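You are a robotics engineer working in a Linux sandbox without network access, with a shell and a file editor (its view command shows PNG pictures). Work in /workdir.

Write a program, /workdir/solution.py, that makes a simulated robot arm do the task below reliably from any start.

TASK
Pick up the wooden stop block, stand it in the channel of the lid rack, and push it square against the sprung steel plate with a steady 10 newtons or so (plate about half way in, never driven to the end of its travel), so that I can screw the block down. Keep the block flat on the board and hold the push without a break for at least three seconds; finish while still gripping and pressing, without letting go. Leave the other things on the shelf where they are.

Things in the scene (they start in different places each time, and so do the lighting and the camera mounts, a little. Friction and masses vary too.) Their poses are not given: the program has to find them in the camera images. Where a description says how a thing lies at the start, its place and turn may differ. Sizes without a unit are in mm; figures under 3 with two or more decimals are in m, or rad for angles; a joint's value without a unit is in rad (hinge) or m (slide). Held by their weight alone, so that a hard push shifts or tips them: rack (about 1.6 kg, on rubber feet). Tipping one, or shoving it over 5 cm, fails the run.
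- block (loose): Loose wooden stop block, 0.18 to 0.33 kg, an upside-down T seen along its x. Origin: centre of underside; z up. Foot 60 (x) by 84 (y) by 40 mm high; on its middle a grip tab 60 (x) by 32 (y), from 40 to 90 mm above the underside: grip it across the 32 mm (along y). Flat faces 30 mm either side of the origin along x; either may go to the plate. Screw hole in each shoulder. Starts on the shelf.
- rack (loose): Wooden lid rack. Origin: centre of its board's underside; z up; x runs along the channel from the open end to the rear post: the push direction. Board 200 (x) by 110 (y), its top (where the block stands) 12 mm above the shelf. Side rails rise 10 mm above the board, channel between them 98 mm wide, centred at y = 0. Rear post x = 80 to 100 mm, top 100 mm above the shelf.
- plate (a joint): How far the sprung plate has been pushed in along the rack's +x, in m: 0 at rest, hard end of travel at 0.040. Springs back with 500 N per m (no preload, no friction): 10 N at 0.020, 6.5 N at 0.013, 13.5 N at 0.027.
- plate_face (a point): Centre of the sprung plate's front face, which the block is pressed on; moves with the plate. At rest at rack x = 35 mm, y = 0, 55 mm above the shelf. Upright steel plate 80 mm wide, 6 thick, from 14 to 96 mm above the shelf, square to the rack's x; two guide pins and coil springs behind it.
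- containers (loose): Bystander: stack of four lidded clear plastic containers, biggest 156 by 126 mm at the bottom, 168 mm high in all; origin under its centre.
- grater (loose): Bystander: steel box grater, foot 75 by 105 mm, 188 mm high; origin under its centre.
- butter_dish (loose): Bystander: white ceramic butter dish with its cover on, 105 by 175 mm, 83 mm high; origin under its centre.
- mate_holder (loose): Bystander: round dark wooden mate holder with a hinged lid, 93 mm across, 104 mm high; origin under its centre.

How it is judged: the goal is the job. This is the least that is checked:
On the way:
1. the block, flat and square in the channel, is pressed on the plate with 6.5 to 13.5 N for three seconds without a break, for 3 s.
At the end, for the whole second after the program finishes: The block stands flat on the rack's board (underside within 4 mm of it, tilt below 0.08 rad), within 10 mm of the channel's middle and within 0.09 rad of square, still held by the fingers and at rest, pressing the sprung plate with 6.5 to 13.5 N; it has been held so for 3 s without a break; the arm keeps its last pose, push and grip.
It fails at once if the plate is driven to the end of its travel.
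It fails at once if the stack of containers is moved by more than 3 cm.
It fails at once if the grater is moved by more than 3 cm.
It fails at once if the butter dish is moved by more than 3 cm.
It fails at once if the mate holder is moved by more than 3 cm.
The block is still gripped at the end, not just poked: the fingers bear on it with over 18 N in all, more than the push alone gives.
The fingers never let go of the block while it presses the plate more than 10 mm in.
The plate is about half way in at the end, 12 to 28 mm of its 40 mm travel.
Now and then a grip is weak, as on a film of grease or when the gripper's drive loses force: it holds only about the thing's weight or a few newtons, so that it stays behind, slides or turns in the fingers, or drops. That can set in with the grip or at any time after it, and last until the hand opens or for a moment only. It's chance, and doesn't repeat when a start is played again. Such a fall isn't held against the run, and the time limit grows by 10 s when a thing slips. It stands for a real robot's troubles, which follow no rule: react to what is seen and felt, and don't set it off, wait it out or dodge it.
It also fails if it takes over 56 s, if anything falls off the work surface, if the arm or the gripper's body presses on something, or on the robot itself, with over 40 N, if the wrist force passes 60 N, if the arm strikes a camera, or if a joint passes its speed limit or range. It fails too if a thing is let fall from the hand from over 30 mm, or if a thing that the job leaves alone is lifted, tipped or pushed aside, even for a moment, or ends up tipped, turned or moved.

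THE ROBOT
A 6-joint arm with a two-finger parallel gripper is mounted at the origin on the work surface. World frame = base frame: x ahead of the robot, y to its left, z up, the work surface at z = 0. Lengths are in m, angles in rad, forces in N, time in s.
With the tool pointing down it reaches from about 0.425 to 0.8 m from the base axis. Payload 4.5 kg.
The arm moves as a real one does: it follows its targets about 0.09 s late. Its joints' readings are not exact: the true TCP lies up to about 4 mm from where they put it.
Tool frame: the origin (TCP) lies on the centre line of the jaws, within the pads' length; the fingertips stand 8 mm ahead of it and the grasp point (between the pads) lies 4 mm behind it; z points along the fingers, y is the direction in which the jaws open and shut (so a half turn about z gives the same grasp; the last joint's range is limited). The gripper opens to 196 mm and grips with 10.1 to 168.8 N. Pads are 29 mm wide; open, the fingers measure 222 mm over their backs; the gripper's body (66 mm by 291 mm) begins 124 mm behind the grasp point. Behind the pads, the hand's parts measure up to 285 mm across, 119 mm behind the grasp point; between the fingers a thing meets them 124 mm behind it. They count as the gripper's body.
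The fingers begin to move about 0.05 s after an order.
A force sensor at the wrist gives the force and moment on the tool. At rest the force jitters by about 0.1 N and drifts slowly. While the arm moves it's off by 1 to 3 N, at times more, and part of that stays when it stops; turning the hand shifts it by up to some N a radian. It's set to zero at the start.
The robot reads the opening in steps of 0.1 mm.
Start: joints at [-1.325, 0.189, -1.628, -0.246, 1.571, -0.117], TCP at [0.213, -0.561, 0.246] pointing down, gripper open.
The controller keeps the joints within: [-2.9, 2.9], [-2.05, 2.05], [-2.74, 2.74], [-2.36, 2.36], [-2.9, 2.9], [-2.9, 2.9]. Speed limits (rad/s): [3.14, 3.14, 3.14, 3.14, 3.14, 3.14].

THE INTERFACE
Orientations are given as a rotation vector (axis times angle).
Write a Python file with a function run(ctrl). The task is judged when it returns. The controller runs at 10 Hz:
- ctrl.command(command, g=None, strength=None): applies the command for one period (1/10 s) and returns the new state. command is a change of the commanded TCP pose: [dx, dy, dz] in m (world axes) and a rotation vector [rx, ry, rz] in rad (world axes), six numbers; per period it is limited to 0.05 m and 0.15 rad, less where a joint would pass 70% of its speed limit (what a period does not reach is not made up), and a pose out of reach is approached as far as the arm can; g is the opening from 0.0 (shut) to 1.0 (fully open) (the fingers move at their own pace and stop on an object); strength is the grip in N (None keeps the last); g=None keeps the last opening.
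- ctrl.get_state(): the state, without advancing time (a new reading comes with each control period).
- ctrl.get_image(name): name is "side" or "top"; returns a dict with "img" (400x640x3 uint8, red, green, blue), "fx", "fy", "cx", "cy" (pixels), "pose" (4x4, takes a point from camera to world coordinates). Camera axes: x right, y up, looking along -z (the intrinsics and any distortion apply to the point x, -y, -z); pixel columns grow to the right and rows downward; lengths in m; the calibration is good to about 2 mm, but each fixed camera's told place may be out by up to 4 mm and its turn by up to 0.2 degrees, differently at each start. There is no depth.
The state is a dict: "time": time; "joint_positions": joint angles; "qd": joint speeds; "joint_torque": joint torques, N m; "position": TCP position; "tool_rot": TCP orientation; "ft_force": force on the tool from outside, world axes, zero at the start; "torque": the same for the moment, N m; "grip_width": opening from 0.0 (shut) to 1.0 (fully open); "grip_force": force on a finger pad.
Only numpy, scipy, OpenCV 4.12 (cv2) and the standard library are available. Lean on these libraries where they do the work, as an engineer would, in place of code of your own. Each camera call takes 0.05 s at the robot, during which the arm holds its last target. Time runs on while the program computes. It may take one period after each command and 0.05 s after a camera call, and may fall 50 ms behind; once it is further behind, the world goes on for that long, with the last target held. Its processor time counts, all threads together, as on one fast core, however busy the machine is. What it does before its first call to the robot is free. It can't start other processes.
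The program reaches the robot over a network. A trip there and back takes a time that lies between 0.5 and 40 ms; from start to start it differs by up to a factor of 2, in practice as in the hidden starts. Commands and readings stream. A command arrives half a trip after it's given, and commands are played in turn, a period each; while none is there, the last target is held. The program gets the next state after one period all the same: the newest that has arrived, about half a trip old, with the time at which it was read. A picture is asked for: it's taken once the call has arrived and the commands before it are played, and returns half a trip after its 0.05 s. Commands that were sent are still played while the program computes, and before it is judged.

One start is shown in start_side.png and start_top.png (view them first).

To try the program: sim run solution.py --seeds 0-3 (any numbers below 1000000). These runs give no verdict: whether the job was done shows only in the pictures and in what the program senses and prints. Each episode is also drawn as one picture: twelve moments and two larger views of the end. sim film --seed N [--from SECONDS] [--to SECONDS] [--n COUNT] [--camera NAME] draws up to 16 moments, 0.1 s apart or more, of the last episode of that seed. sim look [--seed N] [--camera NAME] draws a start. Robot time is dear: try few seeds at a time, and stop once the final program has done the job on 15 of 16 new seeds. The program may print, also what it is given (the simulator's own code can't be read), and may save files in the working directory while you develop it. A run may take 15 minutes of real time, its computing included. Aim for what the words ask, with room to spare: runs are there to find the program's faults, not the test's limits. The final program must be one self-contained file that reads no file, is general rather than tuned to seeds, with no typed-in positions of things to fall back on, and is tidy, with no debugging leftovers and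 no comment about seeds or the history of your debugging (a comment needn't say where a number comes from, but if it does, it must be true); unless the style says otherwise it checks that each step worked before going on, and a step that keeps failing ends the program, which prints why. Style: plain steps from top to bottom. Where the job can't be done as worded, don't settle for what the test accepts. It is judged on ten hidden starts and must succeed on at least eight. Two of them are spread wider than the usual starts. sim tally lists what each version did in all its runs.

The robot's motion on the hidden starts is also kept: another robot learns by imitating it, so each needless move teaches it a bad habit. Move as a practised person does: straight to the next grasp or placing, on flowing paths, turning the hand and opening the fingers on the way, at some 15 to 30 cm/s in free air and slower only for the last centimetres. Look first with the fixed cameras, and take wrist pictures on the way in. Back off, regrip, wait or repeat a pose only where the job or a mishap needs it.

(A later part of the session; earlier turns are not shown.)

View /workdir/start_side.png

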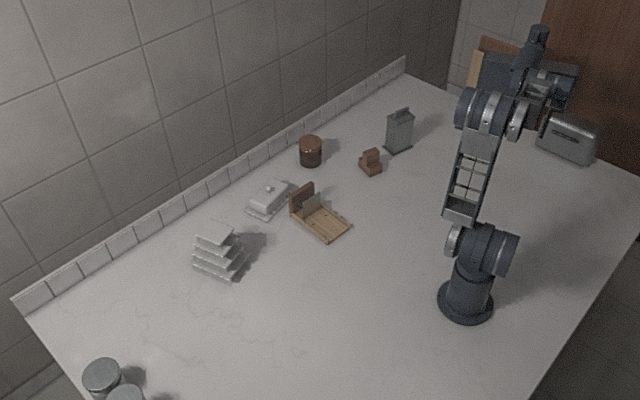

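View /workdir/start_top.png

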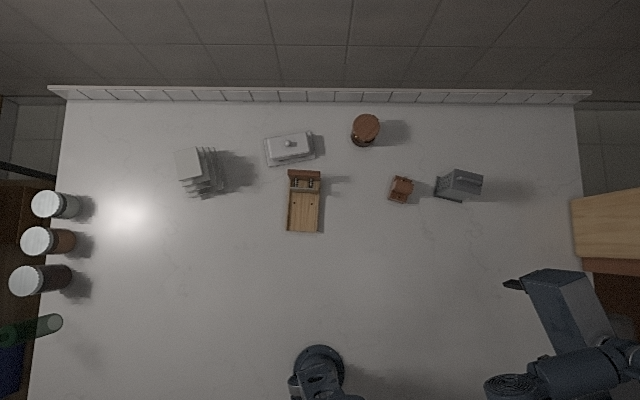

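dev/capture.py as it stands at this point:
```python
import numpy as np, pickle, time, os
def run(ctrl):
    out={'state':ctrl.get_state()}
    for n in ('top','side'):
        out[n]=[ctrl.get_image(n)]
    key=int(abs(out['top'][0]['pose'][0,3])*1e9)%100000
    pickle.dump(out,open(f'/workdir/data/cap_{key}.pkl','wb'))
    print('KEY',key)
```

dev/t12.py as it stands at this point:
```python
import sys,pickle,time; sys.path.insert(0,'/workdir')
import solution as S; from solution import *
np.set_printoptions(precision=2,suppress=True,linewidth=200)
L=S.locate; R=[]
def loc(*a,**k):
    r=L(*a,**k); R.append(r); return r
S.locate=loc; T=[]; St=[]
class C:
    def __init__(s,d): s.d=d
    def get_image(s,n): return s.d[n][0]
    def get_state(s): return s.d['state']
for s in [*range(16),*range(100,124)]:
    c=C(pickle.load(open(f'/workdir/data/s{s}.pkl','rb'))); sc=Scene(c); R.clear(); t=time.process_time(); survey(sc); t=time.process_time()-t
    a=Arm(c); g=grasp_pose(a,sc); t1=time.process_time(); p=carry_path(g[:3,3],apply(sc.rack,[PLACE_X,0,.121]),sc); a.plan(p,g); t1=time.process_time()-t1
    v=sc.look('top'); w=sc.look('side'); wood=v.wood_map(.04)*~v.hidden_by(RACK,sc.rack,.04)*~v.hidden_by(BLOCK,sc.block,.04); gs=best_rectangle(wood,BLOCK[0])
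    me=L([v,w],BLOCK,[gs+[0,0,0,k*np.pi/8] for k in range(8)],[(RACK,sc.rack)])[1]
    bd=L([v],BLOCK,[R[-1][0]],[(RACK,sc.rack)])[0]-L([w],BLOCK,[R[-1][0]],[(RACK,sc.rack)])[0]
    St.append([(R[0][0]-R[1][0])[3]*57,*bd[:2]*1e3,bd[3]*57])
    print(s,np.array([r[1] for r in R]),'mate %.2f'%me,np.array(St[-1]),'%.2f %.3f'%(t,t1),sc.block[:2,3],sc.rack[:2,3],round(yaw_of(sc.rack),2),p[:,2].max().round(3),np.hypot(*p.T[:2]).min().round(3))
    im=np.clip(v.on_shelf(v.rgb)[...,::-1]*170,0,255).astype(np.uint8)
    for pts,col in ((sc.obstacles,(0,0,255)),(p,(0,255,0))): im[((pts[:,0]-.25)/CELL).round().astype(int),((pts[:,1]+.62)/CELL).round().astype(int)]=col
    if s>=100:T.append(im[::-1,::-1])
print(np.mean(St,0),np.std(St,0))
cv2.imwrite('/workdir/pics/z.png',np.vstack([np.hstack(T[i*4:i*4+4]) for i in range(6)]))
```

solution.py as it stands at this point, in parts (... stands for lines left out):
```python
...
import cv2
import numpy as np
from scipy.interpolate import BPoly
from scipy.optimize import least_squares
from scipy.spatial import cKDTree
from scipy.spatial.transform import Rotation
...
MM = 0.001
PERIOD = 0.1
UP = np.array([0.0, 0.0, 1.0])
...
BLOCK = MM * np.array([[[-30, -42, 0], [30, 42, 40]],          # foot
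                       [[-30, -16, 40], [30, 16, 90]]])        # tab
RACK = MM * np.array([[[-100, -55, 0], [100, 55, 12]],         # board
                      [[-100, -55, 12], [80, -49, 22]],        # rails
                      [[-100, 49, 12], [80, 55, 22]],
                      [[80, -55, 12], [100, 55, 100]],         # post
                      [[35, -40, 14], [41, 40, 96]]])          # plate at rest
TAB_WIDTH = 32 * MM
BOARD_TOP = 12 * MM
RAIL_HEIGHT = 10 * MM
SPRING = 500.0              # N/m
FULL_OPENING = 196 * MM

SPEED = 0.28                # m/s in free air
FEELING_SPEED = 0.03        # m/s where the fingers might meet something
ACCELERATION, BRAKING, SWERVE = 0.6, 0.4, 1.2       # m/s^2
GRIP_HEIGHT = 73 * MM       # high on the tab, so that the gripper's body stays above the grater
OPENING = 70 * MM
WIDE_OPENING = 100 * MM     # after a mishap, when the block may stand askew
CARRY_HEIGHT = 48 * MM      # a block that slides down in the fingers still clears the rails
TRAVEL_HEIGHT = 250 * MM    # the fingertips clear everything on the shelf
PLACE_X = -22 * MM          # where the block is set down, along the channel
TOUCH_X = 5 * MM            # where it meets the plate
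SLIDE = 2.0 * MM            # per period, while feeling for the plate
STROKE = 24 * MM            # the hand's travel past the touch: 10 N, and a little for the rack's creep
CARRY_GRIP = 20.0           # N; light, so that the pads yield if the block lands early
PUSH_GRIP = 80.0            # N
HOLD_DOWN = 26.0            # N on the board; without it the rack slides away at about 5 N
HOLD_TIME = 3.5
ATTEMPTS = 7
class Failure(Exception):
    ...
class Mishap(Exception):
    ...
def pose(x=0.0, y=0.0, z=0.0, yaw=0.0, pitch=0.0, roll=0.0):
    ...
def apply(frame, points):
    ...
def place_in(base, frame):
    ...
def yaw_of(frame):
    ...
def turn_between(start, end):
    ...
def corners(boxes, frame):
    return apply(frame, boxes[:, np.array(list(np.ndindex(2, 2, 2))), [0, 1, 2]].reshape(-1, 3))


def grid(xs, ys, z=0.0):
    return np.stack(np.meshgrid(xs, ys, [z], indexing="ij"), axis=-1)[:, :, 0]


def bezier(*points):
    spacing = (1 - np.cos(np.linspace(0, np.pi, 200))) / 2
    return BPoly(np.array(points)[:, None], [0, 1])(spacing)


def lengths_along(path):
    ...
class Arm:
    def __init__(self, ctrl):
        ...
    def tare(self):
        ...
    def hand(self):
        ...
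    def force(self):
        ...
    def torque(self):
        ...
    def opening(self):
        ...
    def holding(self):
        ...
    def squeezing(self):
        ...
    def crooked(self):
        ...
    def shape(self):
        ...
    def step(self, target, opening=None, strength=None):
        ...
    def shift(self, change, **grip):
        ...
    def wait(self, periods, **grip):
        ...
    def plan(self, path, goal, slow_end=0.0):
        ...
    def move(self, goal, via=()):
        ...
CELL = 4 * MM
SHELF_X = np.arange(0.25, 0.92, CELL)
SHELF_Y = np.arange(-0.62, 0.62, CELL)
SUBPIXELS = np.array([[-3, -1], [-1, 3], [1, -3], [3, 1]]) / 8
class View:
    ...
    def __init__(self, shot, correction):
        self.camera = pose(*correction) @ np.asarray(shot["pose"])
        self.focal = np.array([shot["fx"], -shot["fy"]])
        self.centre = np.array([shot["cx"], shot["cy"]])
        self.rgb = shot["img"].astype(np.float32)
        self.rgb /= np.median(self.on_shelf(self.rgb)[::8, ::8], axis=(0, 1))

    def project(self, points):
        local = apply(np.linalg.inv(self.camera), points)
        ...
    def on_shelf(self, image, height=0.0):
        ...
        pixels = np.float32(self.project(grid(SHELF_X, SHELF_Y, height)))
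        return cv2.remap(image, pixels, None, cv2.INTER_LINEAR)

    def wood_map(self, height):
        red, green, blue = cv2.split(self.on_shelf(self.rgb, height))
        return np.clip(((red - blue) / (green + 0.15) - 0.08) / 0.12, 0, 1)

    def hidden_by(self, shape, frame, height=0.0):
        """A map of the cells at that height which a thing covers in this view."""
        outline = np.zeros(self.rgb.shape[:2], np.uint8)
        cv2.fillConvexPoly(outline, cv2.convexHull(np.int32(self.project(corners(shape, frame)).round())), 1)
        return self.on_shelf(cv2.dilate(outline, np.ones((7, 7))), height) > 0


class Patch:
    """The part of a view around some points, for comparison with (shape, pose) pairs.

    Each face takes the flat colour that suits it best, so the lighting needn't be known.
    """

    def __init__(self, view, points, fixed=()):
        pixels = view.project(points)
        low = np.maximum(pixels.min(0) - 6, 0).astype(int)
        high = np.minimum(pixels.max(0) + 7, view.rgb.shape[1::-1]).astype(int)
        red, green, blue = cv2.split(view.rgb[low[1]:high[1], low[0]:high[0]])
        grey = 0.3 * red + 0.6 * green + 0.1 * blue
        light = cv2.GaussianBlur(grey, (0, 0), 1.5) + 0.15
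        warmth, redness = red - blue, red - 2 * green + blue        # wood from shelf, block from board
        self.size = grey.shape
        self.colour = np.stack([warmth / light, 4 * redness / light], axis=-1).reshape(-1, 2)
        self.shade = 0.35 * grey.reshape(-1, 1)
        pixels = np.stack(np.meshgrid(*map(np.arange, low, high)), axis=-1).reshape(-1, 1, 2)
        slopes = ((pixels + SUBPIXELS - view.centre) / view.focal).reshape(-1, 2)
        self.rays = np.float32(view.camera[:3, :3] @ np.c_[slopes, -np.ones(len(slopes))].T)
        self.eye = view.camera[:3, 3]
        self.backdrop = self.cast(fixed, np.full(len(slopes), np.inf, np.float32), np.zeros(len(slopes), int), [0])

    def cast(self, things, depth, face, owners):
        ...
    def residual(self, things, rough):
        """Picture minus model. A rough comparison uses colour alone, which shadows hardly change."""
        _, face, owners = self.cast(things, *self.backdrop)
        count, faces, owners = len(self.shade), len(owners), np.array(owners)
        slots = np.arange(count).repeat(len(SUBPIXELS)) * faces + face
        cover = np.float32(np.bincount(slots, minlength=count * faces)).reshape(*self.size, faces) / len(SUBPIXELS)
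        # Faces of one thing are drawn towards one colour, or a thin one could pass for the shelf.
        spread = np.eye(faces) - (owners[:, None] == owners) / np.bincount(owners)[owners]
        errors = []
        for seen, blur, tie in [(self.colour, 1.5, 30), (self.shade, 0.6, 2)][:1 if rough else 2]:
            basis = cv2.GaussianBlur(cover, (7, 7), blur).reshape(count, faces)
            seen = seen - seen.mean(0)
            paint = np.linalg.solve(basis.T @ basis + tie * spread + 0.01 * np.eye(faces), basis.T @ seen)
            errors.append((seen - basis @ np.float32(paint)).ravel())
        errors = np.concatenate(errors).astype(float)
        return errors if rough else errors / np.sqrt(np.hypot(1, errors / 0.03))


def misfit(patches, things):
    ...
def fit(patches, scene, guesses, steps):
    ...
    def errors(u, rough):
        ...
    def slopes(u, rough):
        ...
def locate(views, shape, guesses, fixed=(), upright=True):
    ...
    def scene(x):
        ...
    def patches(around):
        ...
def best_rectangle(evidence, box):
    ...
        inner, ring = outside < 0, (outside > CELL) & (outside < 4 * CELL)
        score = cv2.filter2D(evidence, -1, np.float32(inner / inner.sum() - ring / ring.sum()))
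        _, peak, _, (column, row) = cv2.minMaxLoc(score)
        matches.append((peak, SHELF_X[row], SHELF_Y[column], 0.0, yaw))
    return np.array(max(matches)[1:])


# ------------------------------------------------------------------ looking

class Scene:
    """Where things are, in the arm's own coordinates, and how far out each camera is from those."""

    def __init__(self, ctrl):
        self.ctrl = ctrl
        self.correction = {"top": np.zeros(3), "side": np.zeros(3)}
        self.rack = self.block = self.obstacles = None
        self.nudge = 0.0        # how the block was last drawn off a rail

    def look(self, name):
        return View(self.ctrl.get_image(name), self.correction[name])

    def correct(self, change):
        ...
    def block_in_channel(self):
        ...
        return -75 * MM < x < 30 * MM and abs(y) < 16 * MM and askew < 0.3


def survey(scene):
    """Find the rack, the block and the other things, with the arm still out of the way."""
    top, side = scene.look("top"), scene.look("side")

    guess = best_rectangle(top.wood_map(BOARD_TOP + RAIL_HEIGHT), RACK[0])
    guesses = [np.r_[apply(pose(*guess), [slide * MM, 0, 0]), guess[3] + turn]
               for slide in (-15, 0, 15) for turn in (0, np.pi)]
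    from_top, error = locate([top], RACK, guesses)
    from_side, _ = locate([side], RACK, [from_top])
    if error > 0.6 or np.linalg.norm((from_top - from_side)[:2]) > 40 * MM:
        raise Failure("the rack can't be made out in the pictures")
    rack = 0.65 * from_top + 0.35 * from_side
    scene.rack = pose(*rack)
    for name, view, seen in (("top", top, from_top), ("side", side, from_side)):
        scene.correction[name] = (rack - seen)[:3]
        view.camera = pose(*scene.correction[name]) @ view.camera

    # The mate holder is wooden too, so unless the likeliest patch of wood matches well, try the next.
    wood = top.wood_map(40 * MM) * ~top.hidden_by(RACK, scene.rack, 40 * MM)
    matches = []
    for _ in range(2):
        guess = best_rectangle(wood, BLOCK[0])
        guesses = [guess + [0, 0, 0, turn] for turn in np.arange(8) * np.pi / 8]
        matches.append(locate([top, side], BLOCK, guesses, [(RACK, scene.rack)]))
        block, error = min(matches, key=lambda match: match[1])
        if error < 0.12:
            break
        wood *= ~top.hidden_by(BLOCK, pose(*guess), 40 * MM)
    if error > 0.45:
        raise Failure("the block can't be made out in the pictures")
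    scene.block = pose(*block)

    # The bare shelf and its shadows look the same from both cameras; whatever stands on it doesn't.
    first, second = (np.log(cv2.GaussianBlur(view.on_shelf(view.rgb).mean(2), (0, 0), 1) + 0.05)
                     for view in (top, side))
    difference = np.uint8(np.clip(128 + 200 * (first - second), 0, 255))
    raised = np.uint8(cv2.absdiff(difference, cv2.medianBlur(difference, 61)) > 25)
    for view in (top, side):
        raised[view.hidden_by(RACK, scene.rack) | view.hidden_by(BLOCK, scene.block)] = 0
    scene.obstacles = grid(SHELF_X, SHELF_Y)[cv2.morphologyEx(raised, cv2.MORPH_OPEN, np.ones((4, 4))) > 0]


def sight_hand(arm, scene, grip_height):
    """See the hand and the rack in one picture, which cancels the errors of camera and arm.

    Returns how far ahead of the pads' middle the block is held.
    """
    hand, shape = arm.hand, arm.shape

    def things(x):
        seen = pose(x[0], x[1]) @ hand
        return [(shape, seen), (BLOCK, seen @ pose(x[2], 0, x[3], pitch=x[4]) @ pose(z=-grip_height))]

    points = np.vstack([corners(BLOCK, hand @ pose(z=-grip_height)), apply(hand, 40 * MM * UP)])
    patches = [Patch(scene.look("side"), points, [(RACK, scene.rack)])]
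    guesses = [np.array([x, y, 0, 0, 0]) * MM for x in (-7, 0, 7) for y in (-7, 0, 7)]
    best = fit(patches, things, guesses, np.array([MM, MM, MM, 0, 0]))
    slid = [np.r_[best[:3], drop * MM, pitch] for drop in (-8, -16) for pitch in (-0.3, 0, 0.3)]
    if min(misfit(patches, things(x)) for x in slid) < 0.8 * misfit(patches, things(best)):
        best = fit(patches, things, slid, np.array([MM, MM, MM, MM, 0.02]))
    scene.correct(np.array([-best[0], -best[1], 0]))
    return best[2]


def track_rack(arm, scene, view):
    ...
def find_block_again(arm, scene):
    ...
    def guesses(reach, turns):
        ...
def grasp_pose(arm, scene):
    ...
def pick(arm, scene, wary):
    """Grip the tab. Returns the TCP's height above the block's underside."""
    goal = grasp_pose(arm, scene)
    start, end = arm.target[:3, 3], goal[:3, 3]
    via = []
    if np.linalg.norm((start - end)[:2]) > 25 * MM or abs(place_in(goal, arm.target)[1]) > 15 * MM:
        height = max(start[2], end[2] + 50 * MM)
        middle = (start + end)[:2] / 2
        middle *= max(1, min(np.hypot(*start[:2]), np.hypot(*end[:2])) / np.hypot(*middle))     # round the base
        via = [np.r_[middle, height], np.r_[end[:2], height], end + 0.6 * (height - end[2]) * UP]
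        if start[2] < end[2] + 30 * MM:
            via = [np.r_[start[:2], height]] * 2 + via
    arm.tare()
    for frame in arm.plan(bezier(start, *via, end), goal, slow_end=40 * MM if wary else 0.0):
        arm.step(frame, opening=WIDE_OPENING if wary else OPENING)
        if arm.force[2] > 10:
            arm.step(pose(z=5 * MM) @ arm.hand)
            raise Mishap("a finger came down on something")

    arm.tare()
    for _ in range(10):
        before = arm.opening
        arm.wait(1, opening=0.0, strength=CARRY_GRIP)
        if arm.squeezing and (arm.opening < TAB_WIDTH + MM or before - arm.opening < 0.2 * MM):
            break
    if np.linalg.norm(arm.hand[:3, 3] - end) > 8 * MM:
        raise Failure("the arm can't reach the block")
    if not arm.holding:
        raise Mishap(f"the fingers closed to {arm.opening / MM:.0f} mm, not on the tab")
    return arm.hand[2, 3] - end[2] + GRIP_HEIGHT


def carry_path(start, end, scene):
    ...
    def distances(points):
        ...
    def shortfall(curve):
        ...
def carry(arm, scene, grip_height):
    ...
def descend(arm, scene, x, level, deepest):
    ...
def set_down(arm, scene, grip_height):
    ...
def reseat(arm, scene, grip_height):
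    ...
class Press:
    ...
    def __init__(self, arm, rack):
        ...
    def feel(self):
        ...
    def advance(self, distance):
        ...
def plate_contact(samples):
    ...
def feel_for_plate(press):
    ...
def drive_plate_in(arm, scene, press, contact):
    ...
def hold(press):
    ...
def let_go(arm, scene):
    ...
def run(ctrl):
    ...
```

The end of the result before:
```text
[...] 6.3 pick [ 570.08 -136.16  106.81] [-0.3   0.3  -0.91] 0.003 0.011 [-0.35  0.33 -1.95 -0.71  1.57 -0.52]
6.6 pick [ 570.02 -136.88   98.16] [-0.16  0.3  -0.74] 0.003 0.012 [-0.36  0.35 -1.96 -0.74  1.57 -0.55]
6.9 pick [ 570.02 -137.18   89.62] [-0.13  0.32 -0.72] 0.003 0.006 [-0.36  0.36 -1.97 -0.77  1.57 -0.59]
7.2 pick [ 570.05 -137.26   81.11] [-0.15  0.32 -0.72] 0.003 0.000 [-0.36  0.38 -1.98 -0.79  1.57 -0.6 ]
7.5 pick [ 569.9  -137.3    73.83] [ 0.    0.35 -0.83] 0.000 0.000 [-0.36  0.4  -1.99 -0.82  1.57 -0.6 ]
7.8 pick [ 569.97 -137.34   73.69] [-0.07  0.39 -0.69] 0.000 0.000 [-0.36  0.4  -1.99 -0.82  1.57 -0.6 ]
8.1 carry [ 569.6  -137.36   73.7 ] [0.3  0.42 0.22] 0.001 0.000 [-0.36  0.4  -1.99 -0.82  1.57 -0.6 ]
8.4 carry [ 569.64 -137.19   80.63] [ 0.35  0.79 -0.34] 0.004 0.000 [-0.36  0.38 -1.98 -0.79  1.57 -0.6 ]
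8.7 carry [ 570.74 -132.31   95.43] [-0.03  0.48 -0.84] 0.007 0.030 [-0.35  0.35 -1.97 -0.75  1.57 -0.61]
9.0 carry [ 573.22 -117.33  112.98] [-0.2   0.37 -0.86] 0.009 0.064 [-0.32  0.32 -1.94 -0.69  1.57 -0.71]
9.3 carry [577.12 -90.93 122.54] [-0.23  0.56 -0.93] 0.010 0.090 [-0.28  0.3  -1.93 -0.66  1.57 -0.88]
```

```bash
cd /workdir; python3 - <<'E'
s=open('solution.py').read()
def rep(a,b):
    global s
    assert s.count(a)==1,a
    s=s.replace(a,b)
rep('''    guesses = [np.r_[apply(pose(*guess), [slide * MM, 0, 0]), guess[3] + turn]
               for slide in (-15, 0, 15) for turn in (0, np.pi)]
    from_top, error = locate([top], RACK, guesses)
    from_side, _ = locate([side], RACK, [from_top])
    if error > 0.6 or np.linalg.norm((from_top - from_side)[:2]) > 40 * MM:
''','''    places = apply(pose(*guess), grid(np.arange(-30, 31, 10) * MM, np.array([-8, 0, 8]) * MM)).reshape(-1, 3)
    either_way = [locate([top], RACK, [(*place, guess[3] + turn) for place in places]) for turn in (0, np.pi)]
    from_top, error = min(either_way, key=lambda match: match[1])
    from_side, _ = locate([side], RACK, [from_top])
    if error > 0.45 or np.linalg.norm((from_top - from_side)[:2]) > 40 * MM:
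''')
rep('''        guesses = [guess + [0, 0, 0, turn] for turn in np.arange(8) * np.pi / 8]
        matches.append(locate([top, side], BLOCK, guesses, [(RACK, scene.rack)]))
''','''        for turns in np.arange(8).reshape(2, 4) * np.pi / 8:
            guesses = [guess + [0, 0, 0, turn - np.pi / 4] for turn in turns]
            matches.append(locate([top, side], BLOCK, guesses, [(RACK, scene.rack)]))
''')
rep('''    if np.linalg.norm((start - end)[:2]) > 25 * MM or abs(place_in(goal, arm.target)[1]) > 15 * MM:
''','''    x, y, _ = np.abs(place_in(goal, arm.target))
    if x > 25 * MM or y > 15 * MM or np.linalg.norm(turn_between(arm.target, goal)) > 0.35:     # not astride the tab
''')
open('solution.py','w').write(s)
E
sim run dev/capture.py --seeds 3000-3007,200-239 > dev/cap.log; python3 - <<'E'
import re,os
t=open('/workdir/dev/cap.log').read()
for s,k in re.findall(r'seed (\d+):.*?KEY (\d+)',t,re.S): os.rename(f'/workdir/data/cap_{k}.pkl',f'/workdir/data/s{s}.pkl')
E
cat > dev/t17.py <<'E'
import sys,pickle,time,glob,re; sys.path.insert(0,'/workdir')
import solution as S; from solution import *
np.set_printoptions(precision=2,suppress=True,linewidth=200)
L=S.locate; R=[]
def loc(*a,**k):
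    r=L(*a,**k); R.append(r); return r
S.locate=loc; rows=[]
class C:
    def __init__(s,d): s.d=d
    def get_image(s,n): return s.d[n][0]
    def get_state(s): return s.d['state']
for s in sorted(int(re.findall(r'\d+',f)[0]) for f in glob.glob('/workdir/data/s*.pkl')):
    c=C(pickle.load(open(f'/workdir/data/s{s}.pkl','rb'))); sc=Scene(c); R.clear(); t=time.process_time(); survey(sc); t=time.process_time()-t
    a=Arm(c); g=grasp_pose(a,sc); p=carry_path(g[:3,3],apply(sc.rack,[PLACE_X,0,.121]),sc)
    e=[r[1] for r in R]; ok=min(R[:2],key=lambda r:r[1])[0]; b=sorted(R[3:5],key=lambda r:r[1]); dy=abs(np.sin(b[0][0][3]-b[1][0][3]))
    row=[min(e[:2]),max(e[:2])/min(e[:2]),e[2],b[0][1],b[1][1]/b[0][1] if dy>.3 else 9,len(R),yaw_of(sc.rack),(ok-R[2][0])[3]*57,np.linalg.norm((ok-R[2][0])[:2])*1e3,p[:,2].max(),t]; rows.append(row)
    if row[1]<2.2 or row[3]>.1 or row[4]<1.8 or row[5]>5 or abs(row[7])>2 or row[9]>.13 or s in(3004,3005): print(s,np.array(row))
print(len(rows),'\nrackerr ratio sideerr blkerr ratio n yaw dyaw dpos z t\n',np.min(rows,0),'\n',np.median(rows,0),'\n',np.max(rows,0))
E
OPENBLAS_NUM_THREADS=1 python3 dev/t17.py
```

```text
7 [ 0.1   2.14  0.06  0.06  3.09  5.   -0.26 -0.33  8.81  0.12  0.62]
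115 [ 0.16  2.13  0.09  0.05  2.97  5.    0.33 -0.77  3.07  0.12  0.6 ]
208 [0.07 6.56 0.24 0.04 3.75 5.   0.03 3.93 6.51 0.12 0.54]
214 [ 0.1   2.13  0.13  0.08  2.68  5.    0.41  0.34 11.5   0.12  0.55]
215 [0.11 2.29 0.11 0.06 3.36 5.   0.36 0.05 9.41 0.28 0.54]
226 [0.43 1.62 0.43 0.05 9.   5.   0.28 9.9  6.59 0.28 0.58]
3003 [0.15 3.18 0.25 0.04 9.   5.   0.19 3.29 2.99 0.12 0.54]
3004 [ 0.13  2.92  0.48  0.09  1.91  5.    0.11  1.6  12.66  0.12  0.68]
3005 [ 0.15  2.36  0.13  0.06  2.8   5.    0.22 -1.38  6.49  0.12  0.62]
88 
rackerr ratio sideerr blkerr ratio n yaw dyaw dpos z t
 [ 0.05  1.62  0.05  0.03  1.91  5.   -0.49 -1.87  0.66  0.12  0.47] 
 [ 0.1   3.68  0.11  0.05  4.37  5.   -0.04 -0.14  6.5   0.12  0.58] 
 [ 0.43  7.79  0.58  0.09  9.    5.    0.5   9.9  18.2   0.28  0.71]
```

```bash
cd /workdir; cat > dev/t18.py <<'E'
import sys,pickle; sys.path.insert(0,'/workdir')
from solution import *
class C:
    def __init__(s,d): s.d=d
    def get_image(s,n): return s.d[n][0]
    def get_state(s): return s.d['state']
cols=[]
for s in sys.argv[1:]:
    c=C(pickle.load(open(f'/workdir/data/s{s}.pkl','rb'))); sc=Scene(c); survey(sc); col=[]
    for n in ('top','side'):
        v=sc.look(n); lo=v.project(apply(sc.rack,[.03,0,.03])).astype(int)-60
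        im=cv2.resize(np.clip(v.rgb[lo[1]:lo[1]+120,lo[0]:lo[0]+120,::-1]*200,0,255).astype(np.uint8),None,fx=3,fy=3,interpolation=cv2.INTER_CUBIC)
        for b in RACK[[0,3]]:
            u=((v.project(corners(b[None],sc.rack))-lo+.5)*3).astype(np.int32)
            for i in range(8):
                for k in (1,2,4):
                    if not i&k: cv2.line(im,u[i],u[i|k],(0,255,0),1)
        col.append(im)
    v=sc.look('top'); g=grasp_pose(Arm(c),sc); p=carry_path(g[:3,3],apply(sc.rack,[PLACE_X,0,.121]),sc)
    im=np.clip(v.on_shelf(v.rgb)[...,::-1]*170,0,255).astype(np.uint8)
    for pts,cl in ((sc.obstacles,(0,0,255)),(p,(0,255,0))): im[((pts[:,0]-.25)/CELL).round().astype(int),((pts[:,1]+.62)/CELL).round().astype(int)]=cl
    col.append(cv2.resize(im[::-1,::-1][:,60:240],(360,336))); cols.append(np.vstack(col))
cv2.imwrite('/workdir/pics/z.png',np.hstack(cols))
E
OPENBLAS_NUM_THREADS=1 python3 dev/t18.py 208 215 226 3003 3004
```

View /workdir/pics/z.png

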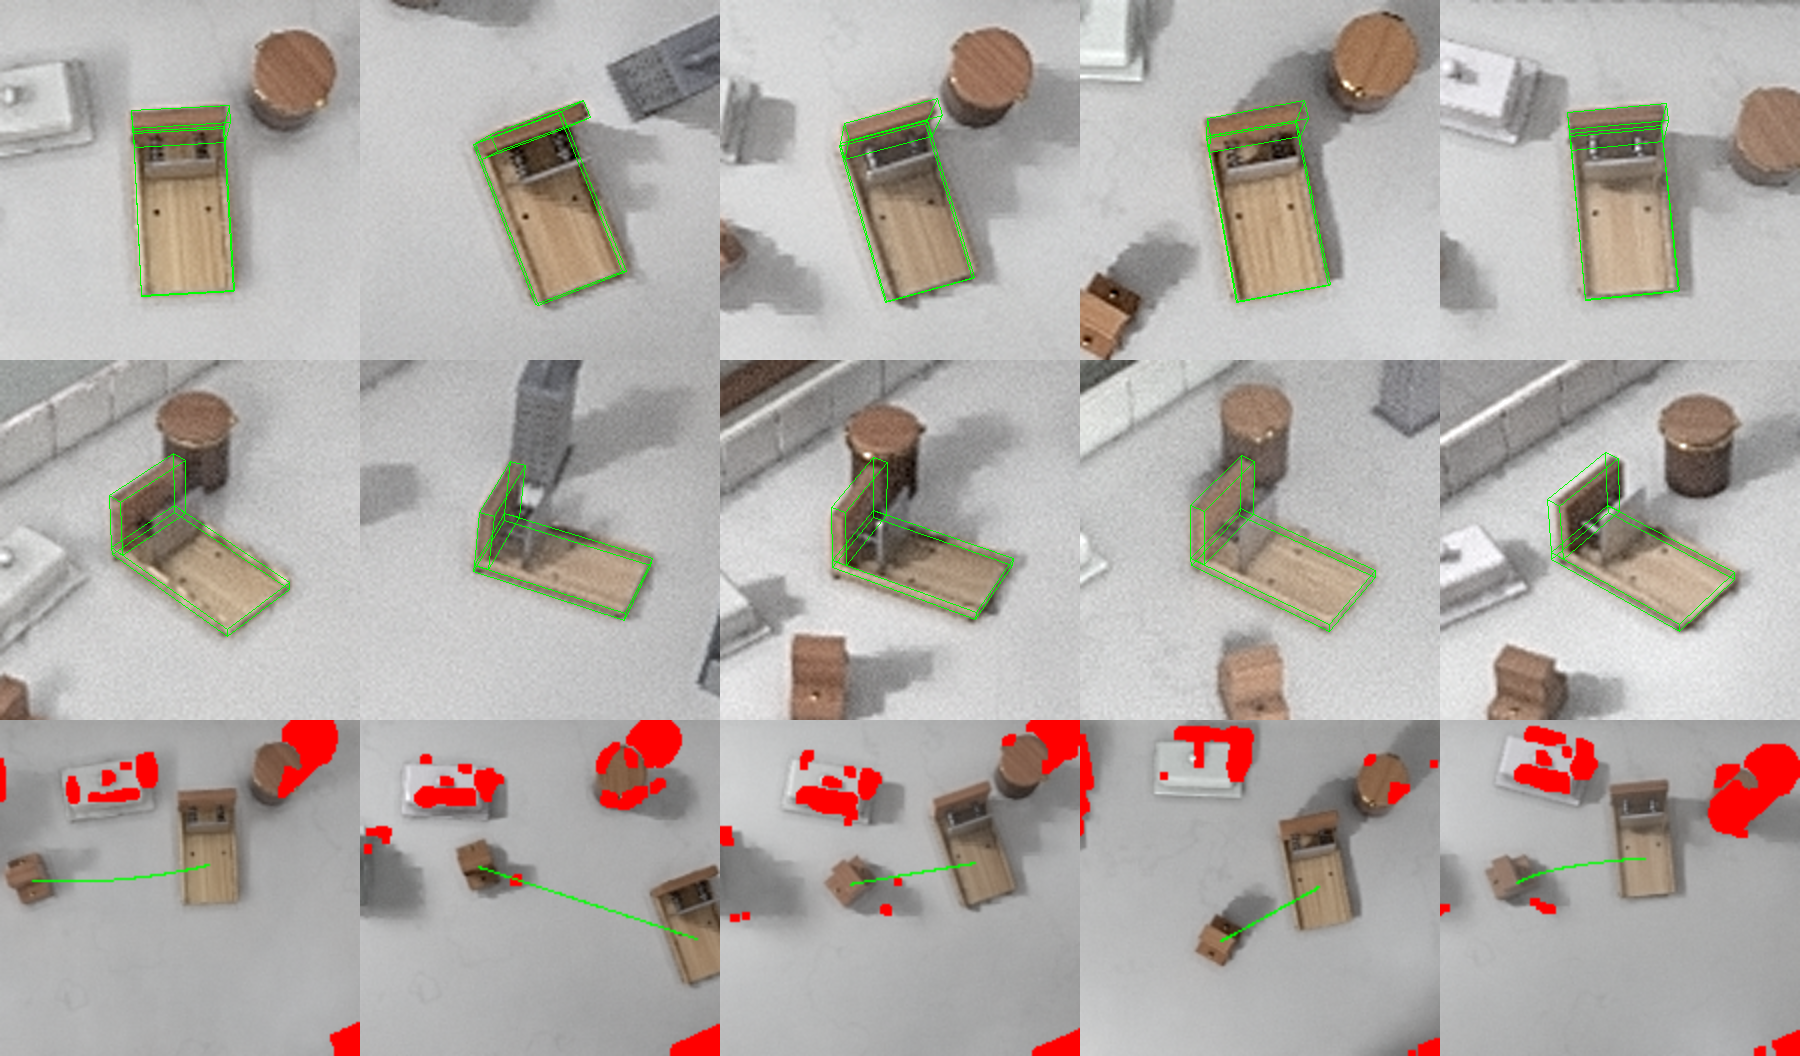

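```bash
cd /workdir; python3 - <<'E'
s=open('solution.py').read()
def rep(a,b):
    global s
    assert s.count(a)==1,a
    s=s.replace(a,b)
a=s.index("    def hidden_by("); b=s.index("class Patch:")
s=s[:a]+'''    def outline(self, points):
        """The pixels covered by the hull of some points, with a margin."""
        mask = np.zeros(self.rgb.shape[:2], np.uint8)
        cv2.fillConvexPoly(mask, cv2.convexHull(np.int32(self.project(points).round())), 1)
        return cv2.dilate(mask, np.ones((7, 7)))

    def hidden_by(self, points, height=0.0):
        """A map of the cells at that height which lie behind the hull of some points."""
        return self.on_shelf(self.outline(points), height) > 0

    def ignore(self, *hulls):
        """Leave these things, and only these, out of comparisons with models."""
        self.useful = sum((self.outline(points) for points in hulls), np.zeros(self.rgb.shape[:2])) == 0


'''+s[b:]
rep('''axis=(0, 1))

    def project''','''axis=(0, 1))
        self.ignore()

    def project''')
rep('''        red, green, blue = cv2.split(view.rgb[low[1]:high[1], low[0]:high[0]])
''','''        window = np.s_[low[1]:high[1], low[0]:high[0]]
        red, green, blue = cv2.split(view.rgb[window])
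''')
rep('''        self.size = grey.shape
        self.colour = np.stack([warmth / light, 4 * redness / light], axis=-1).reshape(-1, 2)
        self.shade = 0.35 * grey.reshape(-1, 1)
''','''        self.useful = view.useful[window]
        self.colour = np.stack([warmth / light, 4 * redness / light], axis=-1)[self.useful]
        self.shade = 0.35 * grey[self.useful, None]
''')
rep("count, faces, owners = len(self.shade), len","count, faces, owners = self.useful.size, len")
rep("""        cover = np.float32(np.bincount(slots, minlength=count * faces)).reshape(*self.size, faces) / len(SUBPIXELS)
""","""        cover = np.float32(np.bincount(slots, minlength=count * faces)) / len(SUBPIXELS)
""")
rep("cv2.GaussianBlur(cover, (7, 7), blur).reshape(count, faces)","cv2.GaussianBlur(cover.reshape(*self.useful.shape, faces), (7, 7), blur)[self.useful]")
rep('''def bezier(''','''def cylinder(x, y, radius, height):
    angles = np.arange(24) * np.pi / 12
    return np.array([[x + radius * np.cos(a), y + radius * np.sin(a), z] for a in angles for z in (0, height)])


def bezier(''')
rep("TAB_WIDTH = 32 * MM\n","HOLDER_RADIUS, HOLDER_HEIGHT = 47 * MM, 104 * MM\nTAB_WIDTH = 32 * MM\n")
rep('''

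# ------------------------------------------------------------------ looking
''','''

def best_disc(evidence, radius):
    """The (x, y) at which a disc is fullest on a map."""
    disc = cv2.getStructuringElement(cv2.MORPH_ELLIPSE, (2 * round(radius / CELL) + 1,) * 2)
    _, _, _, (column, row) = cv2.minMaxLoc(cv2.filter2D(evidence, -1, np.float32(disc)))
    return SHELF_X[row], SHELF_Y[column]


# ------------------------------------------------------------------ looking
''')
rep("self.rack = self.block = self.obstacles = None","self.rack = self.block = self.obstacles = None\n        self.distractions = []")
rep("        return View(self.ctrl.get_image(name), self.correction[name])","        view = View(self.ctrl.get_image(name), self.correction[name])\n        view.ignore(*self.distractions)\n        return view")
a=s.index("    guess = best_rectangle(top.wood_map(BOARD_TOP"); b=s.index("def sight_hand(")
s=s[:a]+'''    # Roughly place the three wooden things, largest first.
    rack_guess = best_rectangle(top.wood_map(BOARD_TOP + RAIL_HEIGHT), RACK[0])
    board = corners(RACK[:3], pose(*rack_guess))
    wood = top.wood_map(HOLDER_HEIGHT) * ~top.hidden_by(board, HOLDER_HEIGHT)
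    holder = cylinder(*best_disc(wood, HOLDER_RADIUS), HOLDER_RADIUS, HOLDER_HEIGHT)
    shoulder = BLOCK[0, 1, 2]
    wood = top.wood_map(shoulder) * ~top.hidden_by(board, shoulder) * ~top.hidden_by(holder, shoulder)
    block_guess = best_rectangle(wood, BLOCK[0])
    scene.distractions = [holder]

    # Fit the rack either way round. Then shift the cameras so that they agree on its place.
    for view in (top, side):
        view.ignore(holder, corners(BLOCK, pose(*block_guess)))
    places = apply(pose(*rack_guess), grid(np.arange(-30, 31, 10) * MM, np.array([-8, 0, 8]) * MM)).reshape(-1, 3)
    matches = [locate([top], RACK, [(*place, rack_guess[3] + turn) for place in places]) for turn in (0, np.pi)]
    from_top, error = min(matches, key=lambda match: match[1])
    from_side, _ = locate([side], RACK, [from_top])
    if error > 0.4 or np.linalg.norm((from_top - from_side)[:2]) > 40 * MM:
        raise Failure("the rack can't be made out in the pictures")
    rack = 0.65 * from_top + 0.35 * from_side
    scene.rack = pose(*rack)
    for name, view, seen in (("top", top, from_top), ("side", side, from_side)):
        scene.correction[name] = (rack - seen)[:3]
        view.ignore(holder)
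        view.camera = pose(*scene.correction[name]) @ view.camera

    # Fit the block, lengthwise and crosswise.
    matches = [locate([top, side], BLOCK, [block_guess + [0, 0, 0, turn] for turn in turns], [(RACK, scene.rack)])
               for turns in np.arange(-2, 6).reshape(2, 4) * np.pi / 8]
    block, error = min(matches, key=lambda match: match[1])
    if error > 0.4:
        raise Failure("the block can't be made out in the pictures")
    scene.block = pose(*block)
    scene.obstacles = np.vstack([holder, standing_things(scene, top, side)])


def standing_things(scene, top, side):
    """The shelf cells taken by other things: the bare shelf and its shadows look the same from both cameras."""
    first, second = (np.log(cv2.GaussianBlur(view.on_shelf(view.rgb).mean(2), (0, 0), 1) + 0.05)
                     for view in (top, side))
    difference = np.uint8(np.clip(128 + 200 * (first - second), 0, 255))
    raised = np.uint8(cv2.absdiff(difference, cv2.medianBlur(difference, 61)) > 25)
    for view in (top, side):
        raised[view.hidden_by(corners(RACK, scene.rack)) | view.hidden_by(corners(BLOCK, scene.block))] = 0
    _, labels, stats, _ = cv2.connectedComponentsWithStats(cv2.morphologyEx(raised, cv2.MORPH_OPEN, np.ones((4, 4))))
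    return grid(SHELF_X, SHELF_Y)[(labels > 0) & (stats[labels, cv2.CC_STAT_AREA] > 60)]


'''+s[b:]
open('solution.py','w').write(s)
E
OPENBLAS_NUM_THREADS=1 python3 dev/t17.py; OPENBLAS_NUM_THREADS=1 python3 dev/t18.py 208 215 226 3003 3004; awk 'length>120' solution.py
```

View /workdir/pics/z.png

```text
Traceback (most recent call last):
  File "/workdir/dev/t17.py", line 13, in <module>
    c=C(pickle.load(open(f'/workdir/data/s{s}.pkl','rb'))); sc=Scene(c); R.clear(); t=time.process_time(); survey(sc); t=time.process_time()-t
                                                                                                           ~~~~~~^^^^
  File "/workdir/solution.py", line 421, in survey
    matches = [locate([top], RACK, [(*place, rack_guess[3] + turn) for place in places]) for turn in (0, np.pi)]
               ~~~~~~^^^^^^^^^^^^^^^^^^^^^^^^^^^^^^^^^^^^^^^^^^^^^^^^^^^^^^^^^^^^^^^^^^^
  File "/workdir/dev/t17.py", line 6, in loc
    r=L(*a,**k); R.append(r); return r
  File "/workdir/solution.py", line 350, in locate
    return best, misfit(close, scene(best)) / misfit(close, [])
                                              ~~~~~~^^^^^^^^^^^
  File "/workdir/solution.py", line 307, in misfit
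    return sum(np.square(patch.residual(things, rough=True)).sum() for patch in patches)
  File "/workdir/solution.py", line 307, in <genexpr>
    return sum(np.square(patch.residual(things, rough=True)).sum() for patch in patches)
                         ~~~~~~~~~~~~~~^^^^^^^^^^^^^^^^^^^^
  File "/workdir/solution.py", line 300, in residual
    paint = np.linalg.solve(basis.T @ basis + tie * spread + 0.01 * np.eye(faces), basis.T @ seen)
ValueError: solve1: Input operand 1 has a mismatch in its core dimension 0, with gufunc signature (m,m),(m)->(m) (size 2 is different from 1)
Traceback (most recent call last):
  File "/workdir/dev/t18.py", line 9, in <module>
    c=C(pickle.load(open(f'/workdir/data/s{s}.pkl','rb'))); sc=Scene(c); survey(sc); col=[]
                                                                         ~~~~~~^^^^
  File "/workdir/solution.py", line 421, in survey
    matches = [locate([top], RACK, [(*place, rack_guess[3] + turn) for place in places]) for turn in (0, np.pi)]
               ~~~~~~^^^^^^^^^^^^^^^^^^^^^^^^^^^^^^^^^^^^^^^^^^^^^^^^^^^^^^^^^^^^^^^^^^^
  File "/workdir/solution.py", line 350, in locate
    return best, misfit(close, scene(best)) / misfit(close, [])
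                                              ~~~~~~^^^^^^^^^^^
  File "/workdir/solution.py", line 307, in misfit
    return sum(np.square(patch.residual(things, rough=True)).sum() for patch in patches)
  File "/workdir/solution.py", line 307, in <genexpr>
    return sum(np.square(patch.residual(things, rough=True)).sum() for patch in patches)
                         ~~~~~~~~~~~~~~^^^^^^^^^^^^^^^^^^^^
  File "/workdir/solution.py", line 300, in residual
    paint = np.linalg.solve(basis.T @ basis + tie * spread + 0.01 * np.eye(faces), basis.T @ seen)
ValueError: solve1: Input operand 1 has a mismatch in its core dimension 0, with gufunc signature (m,m),(m)->(m) (size 2 is different from 1)
```

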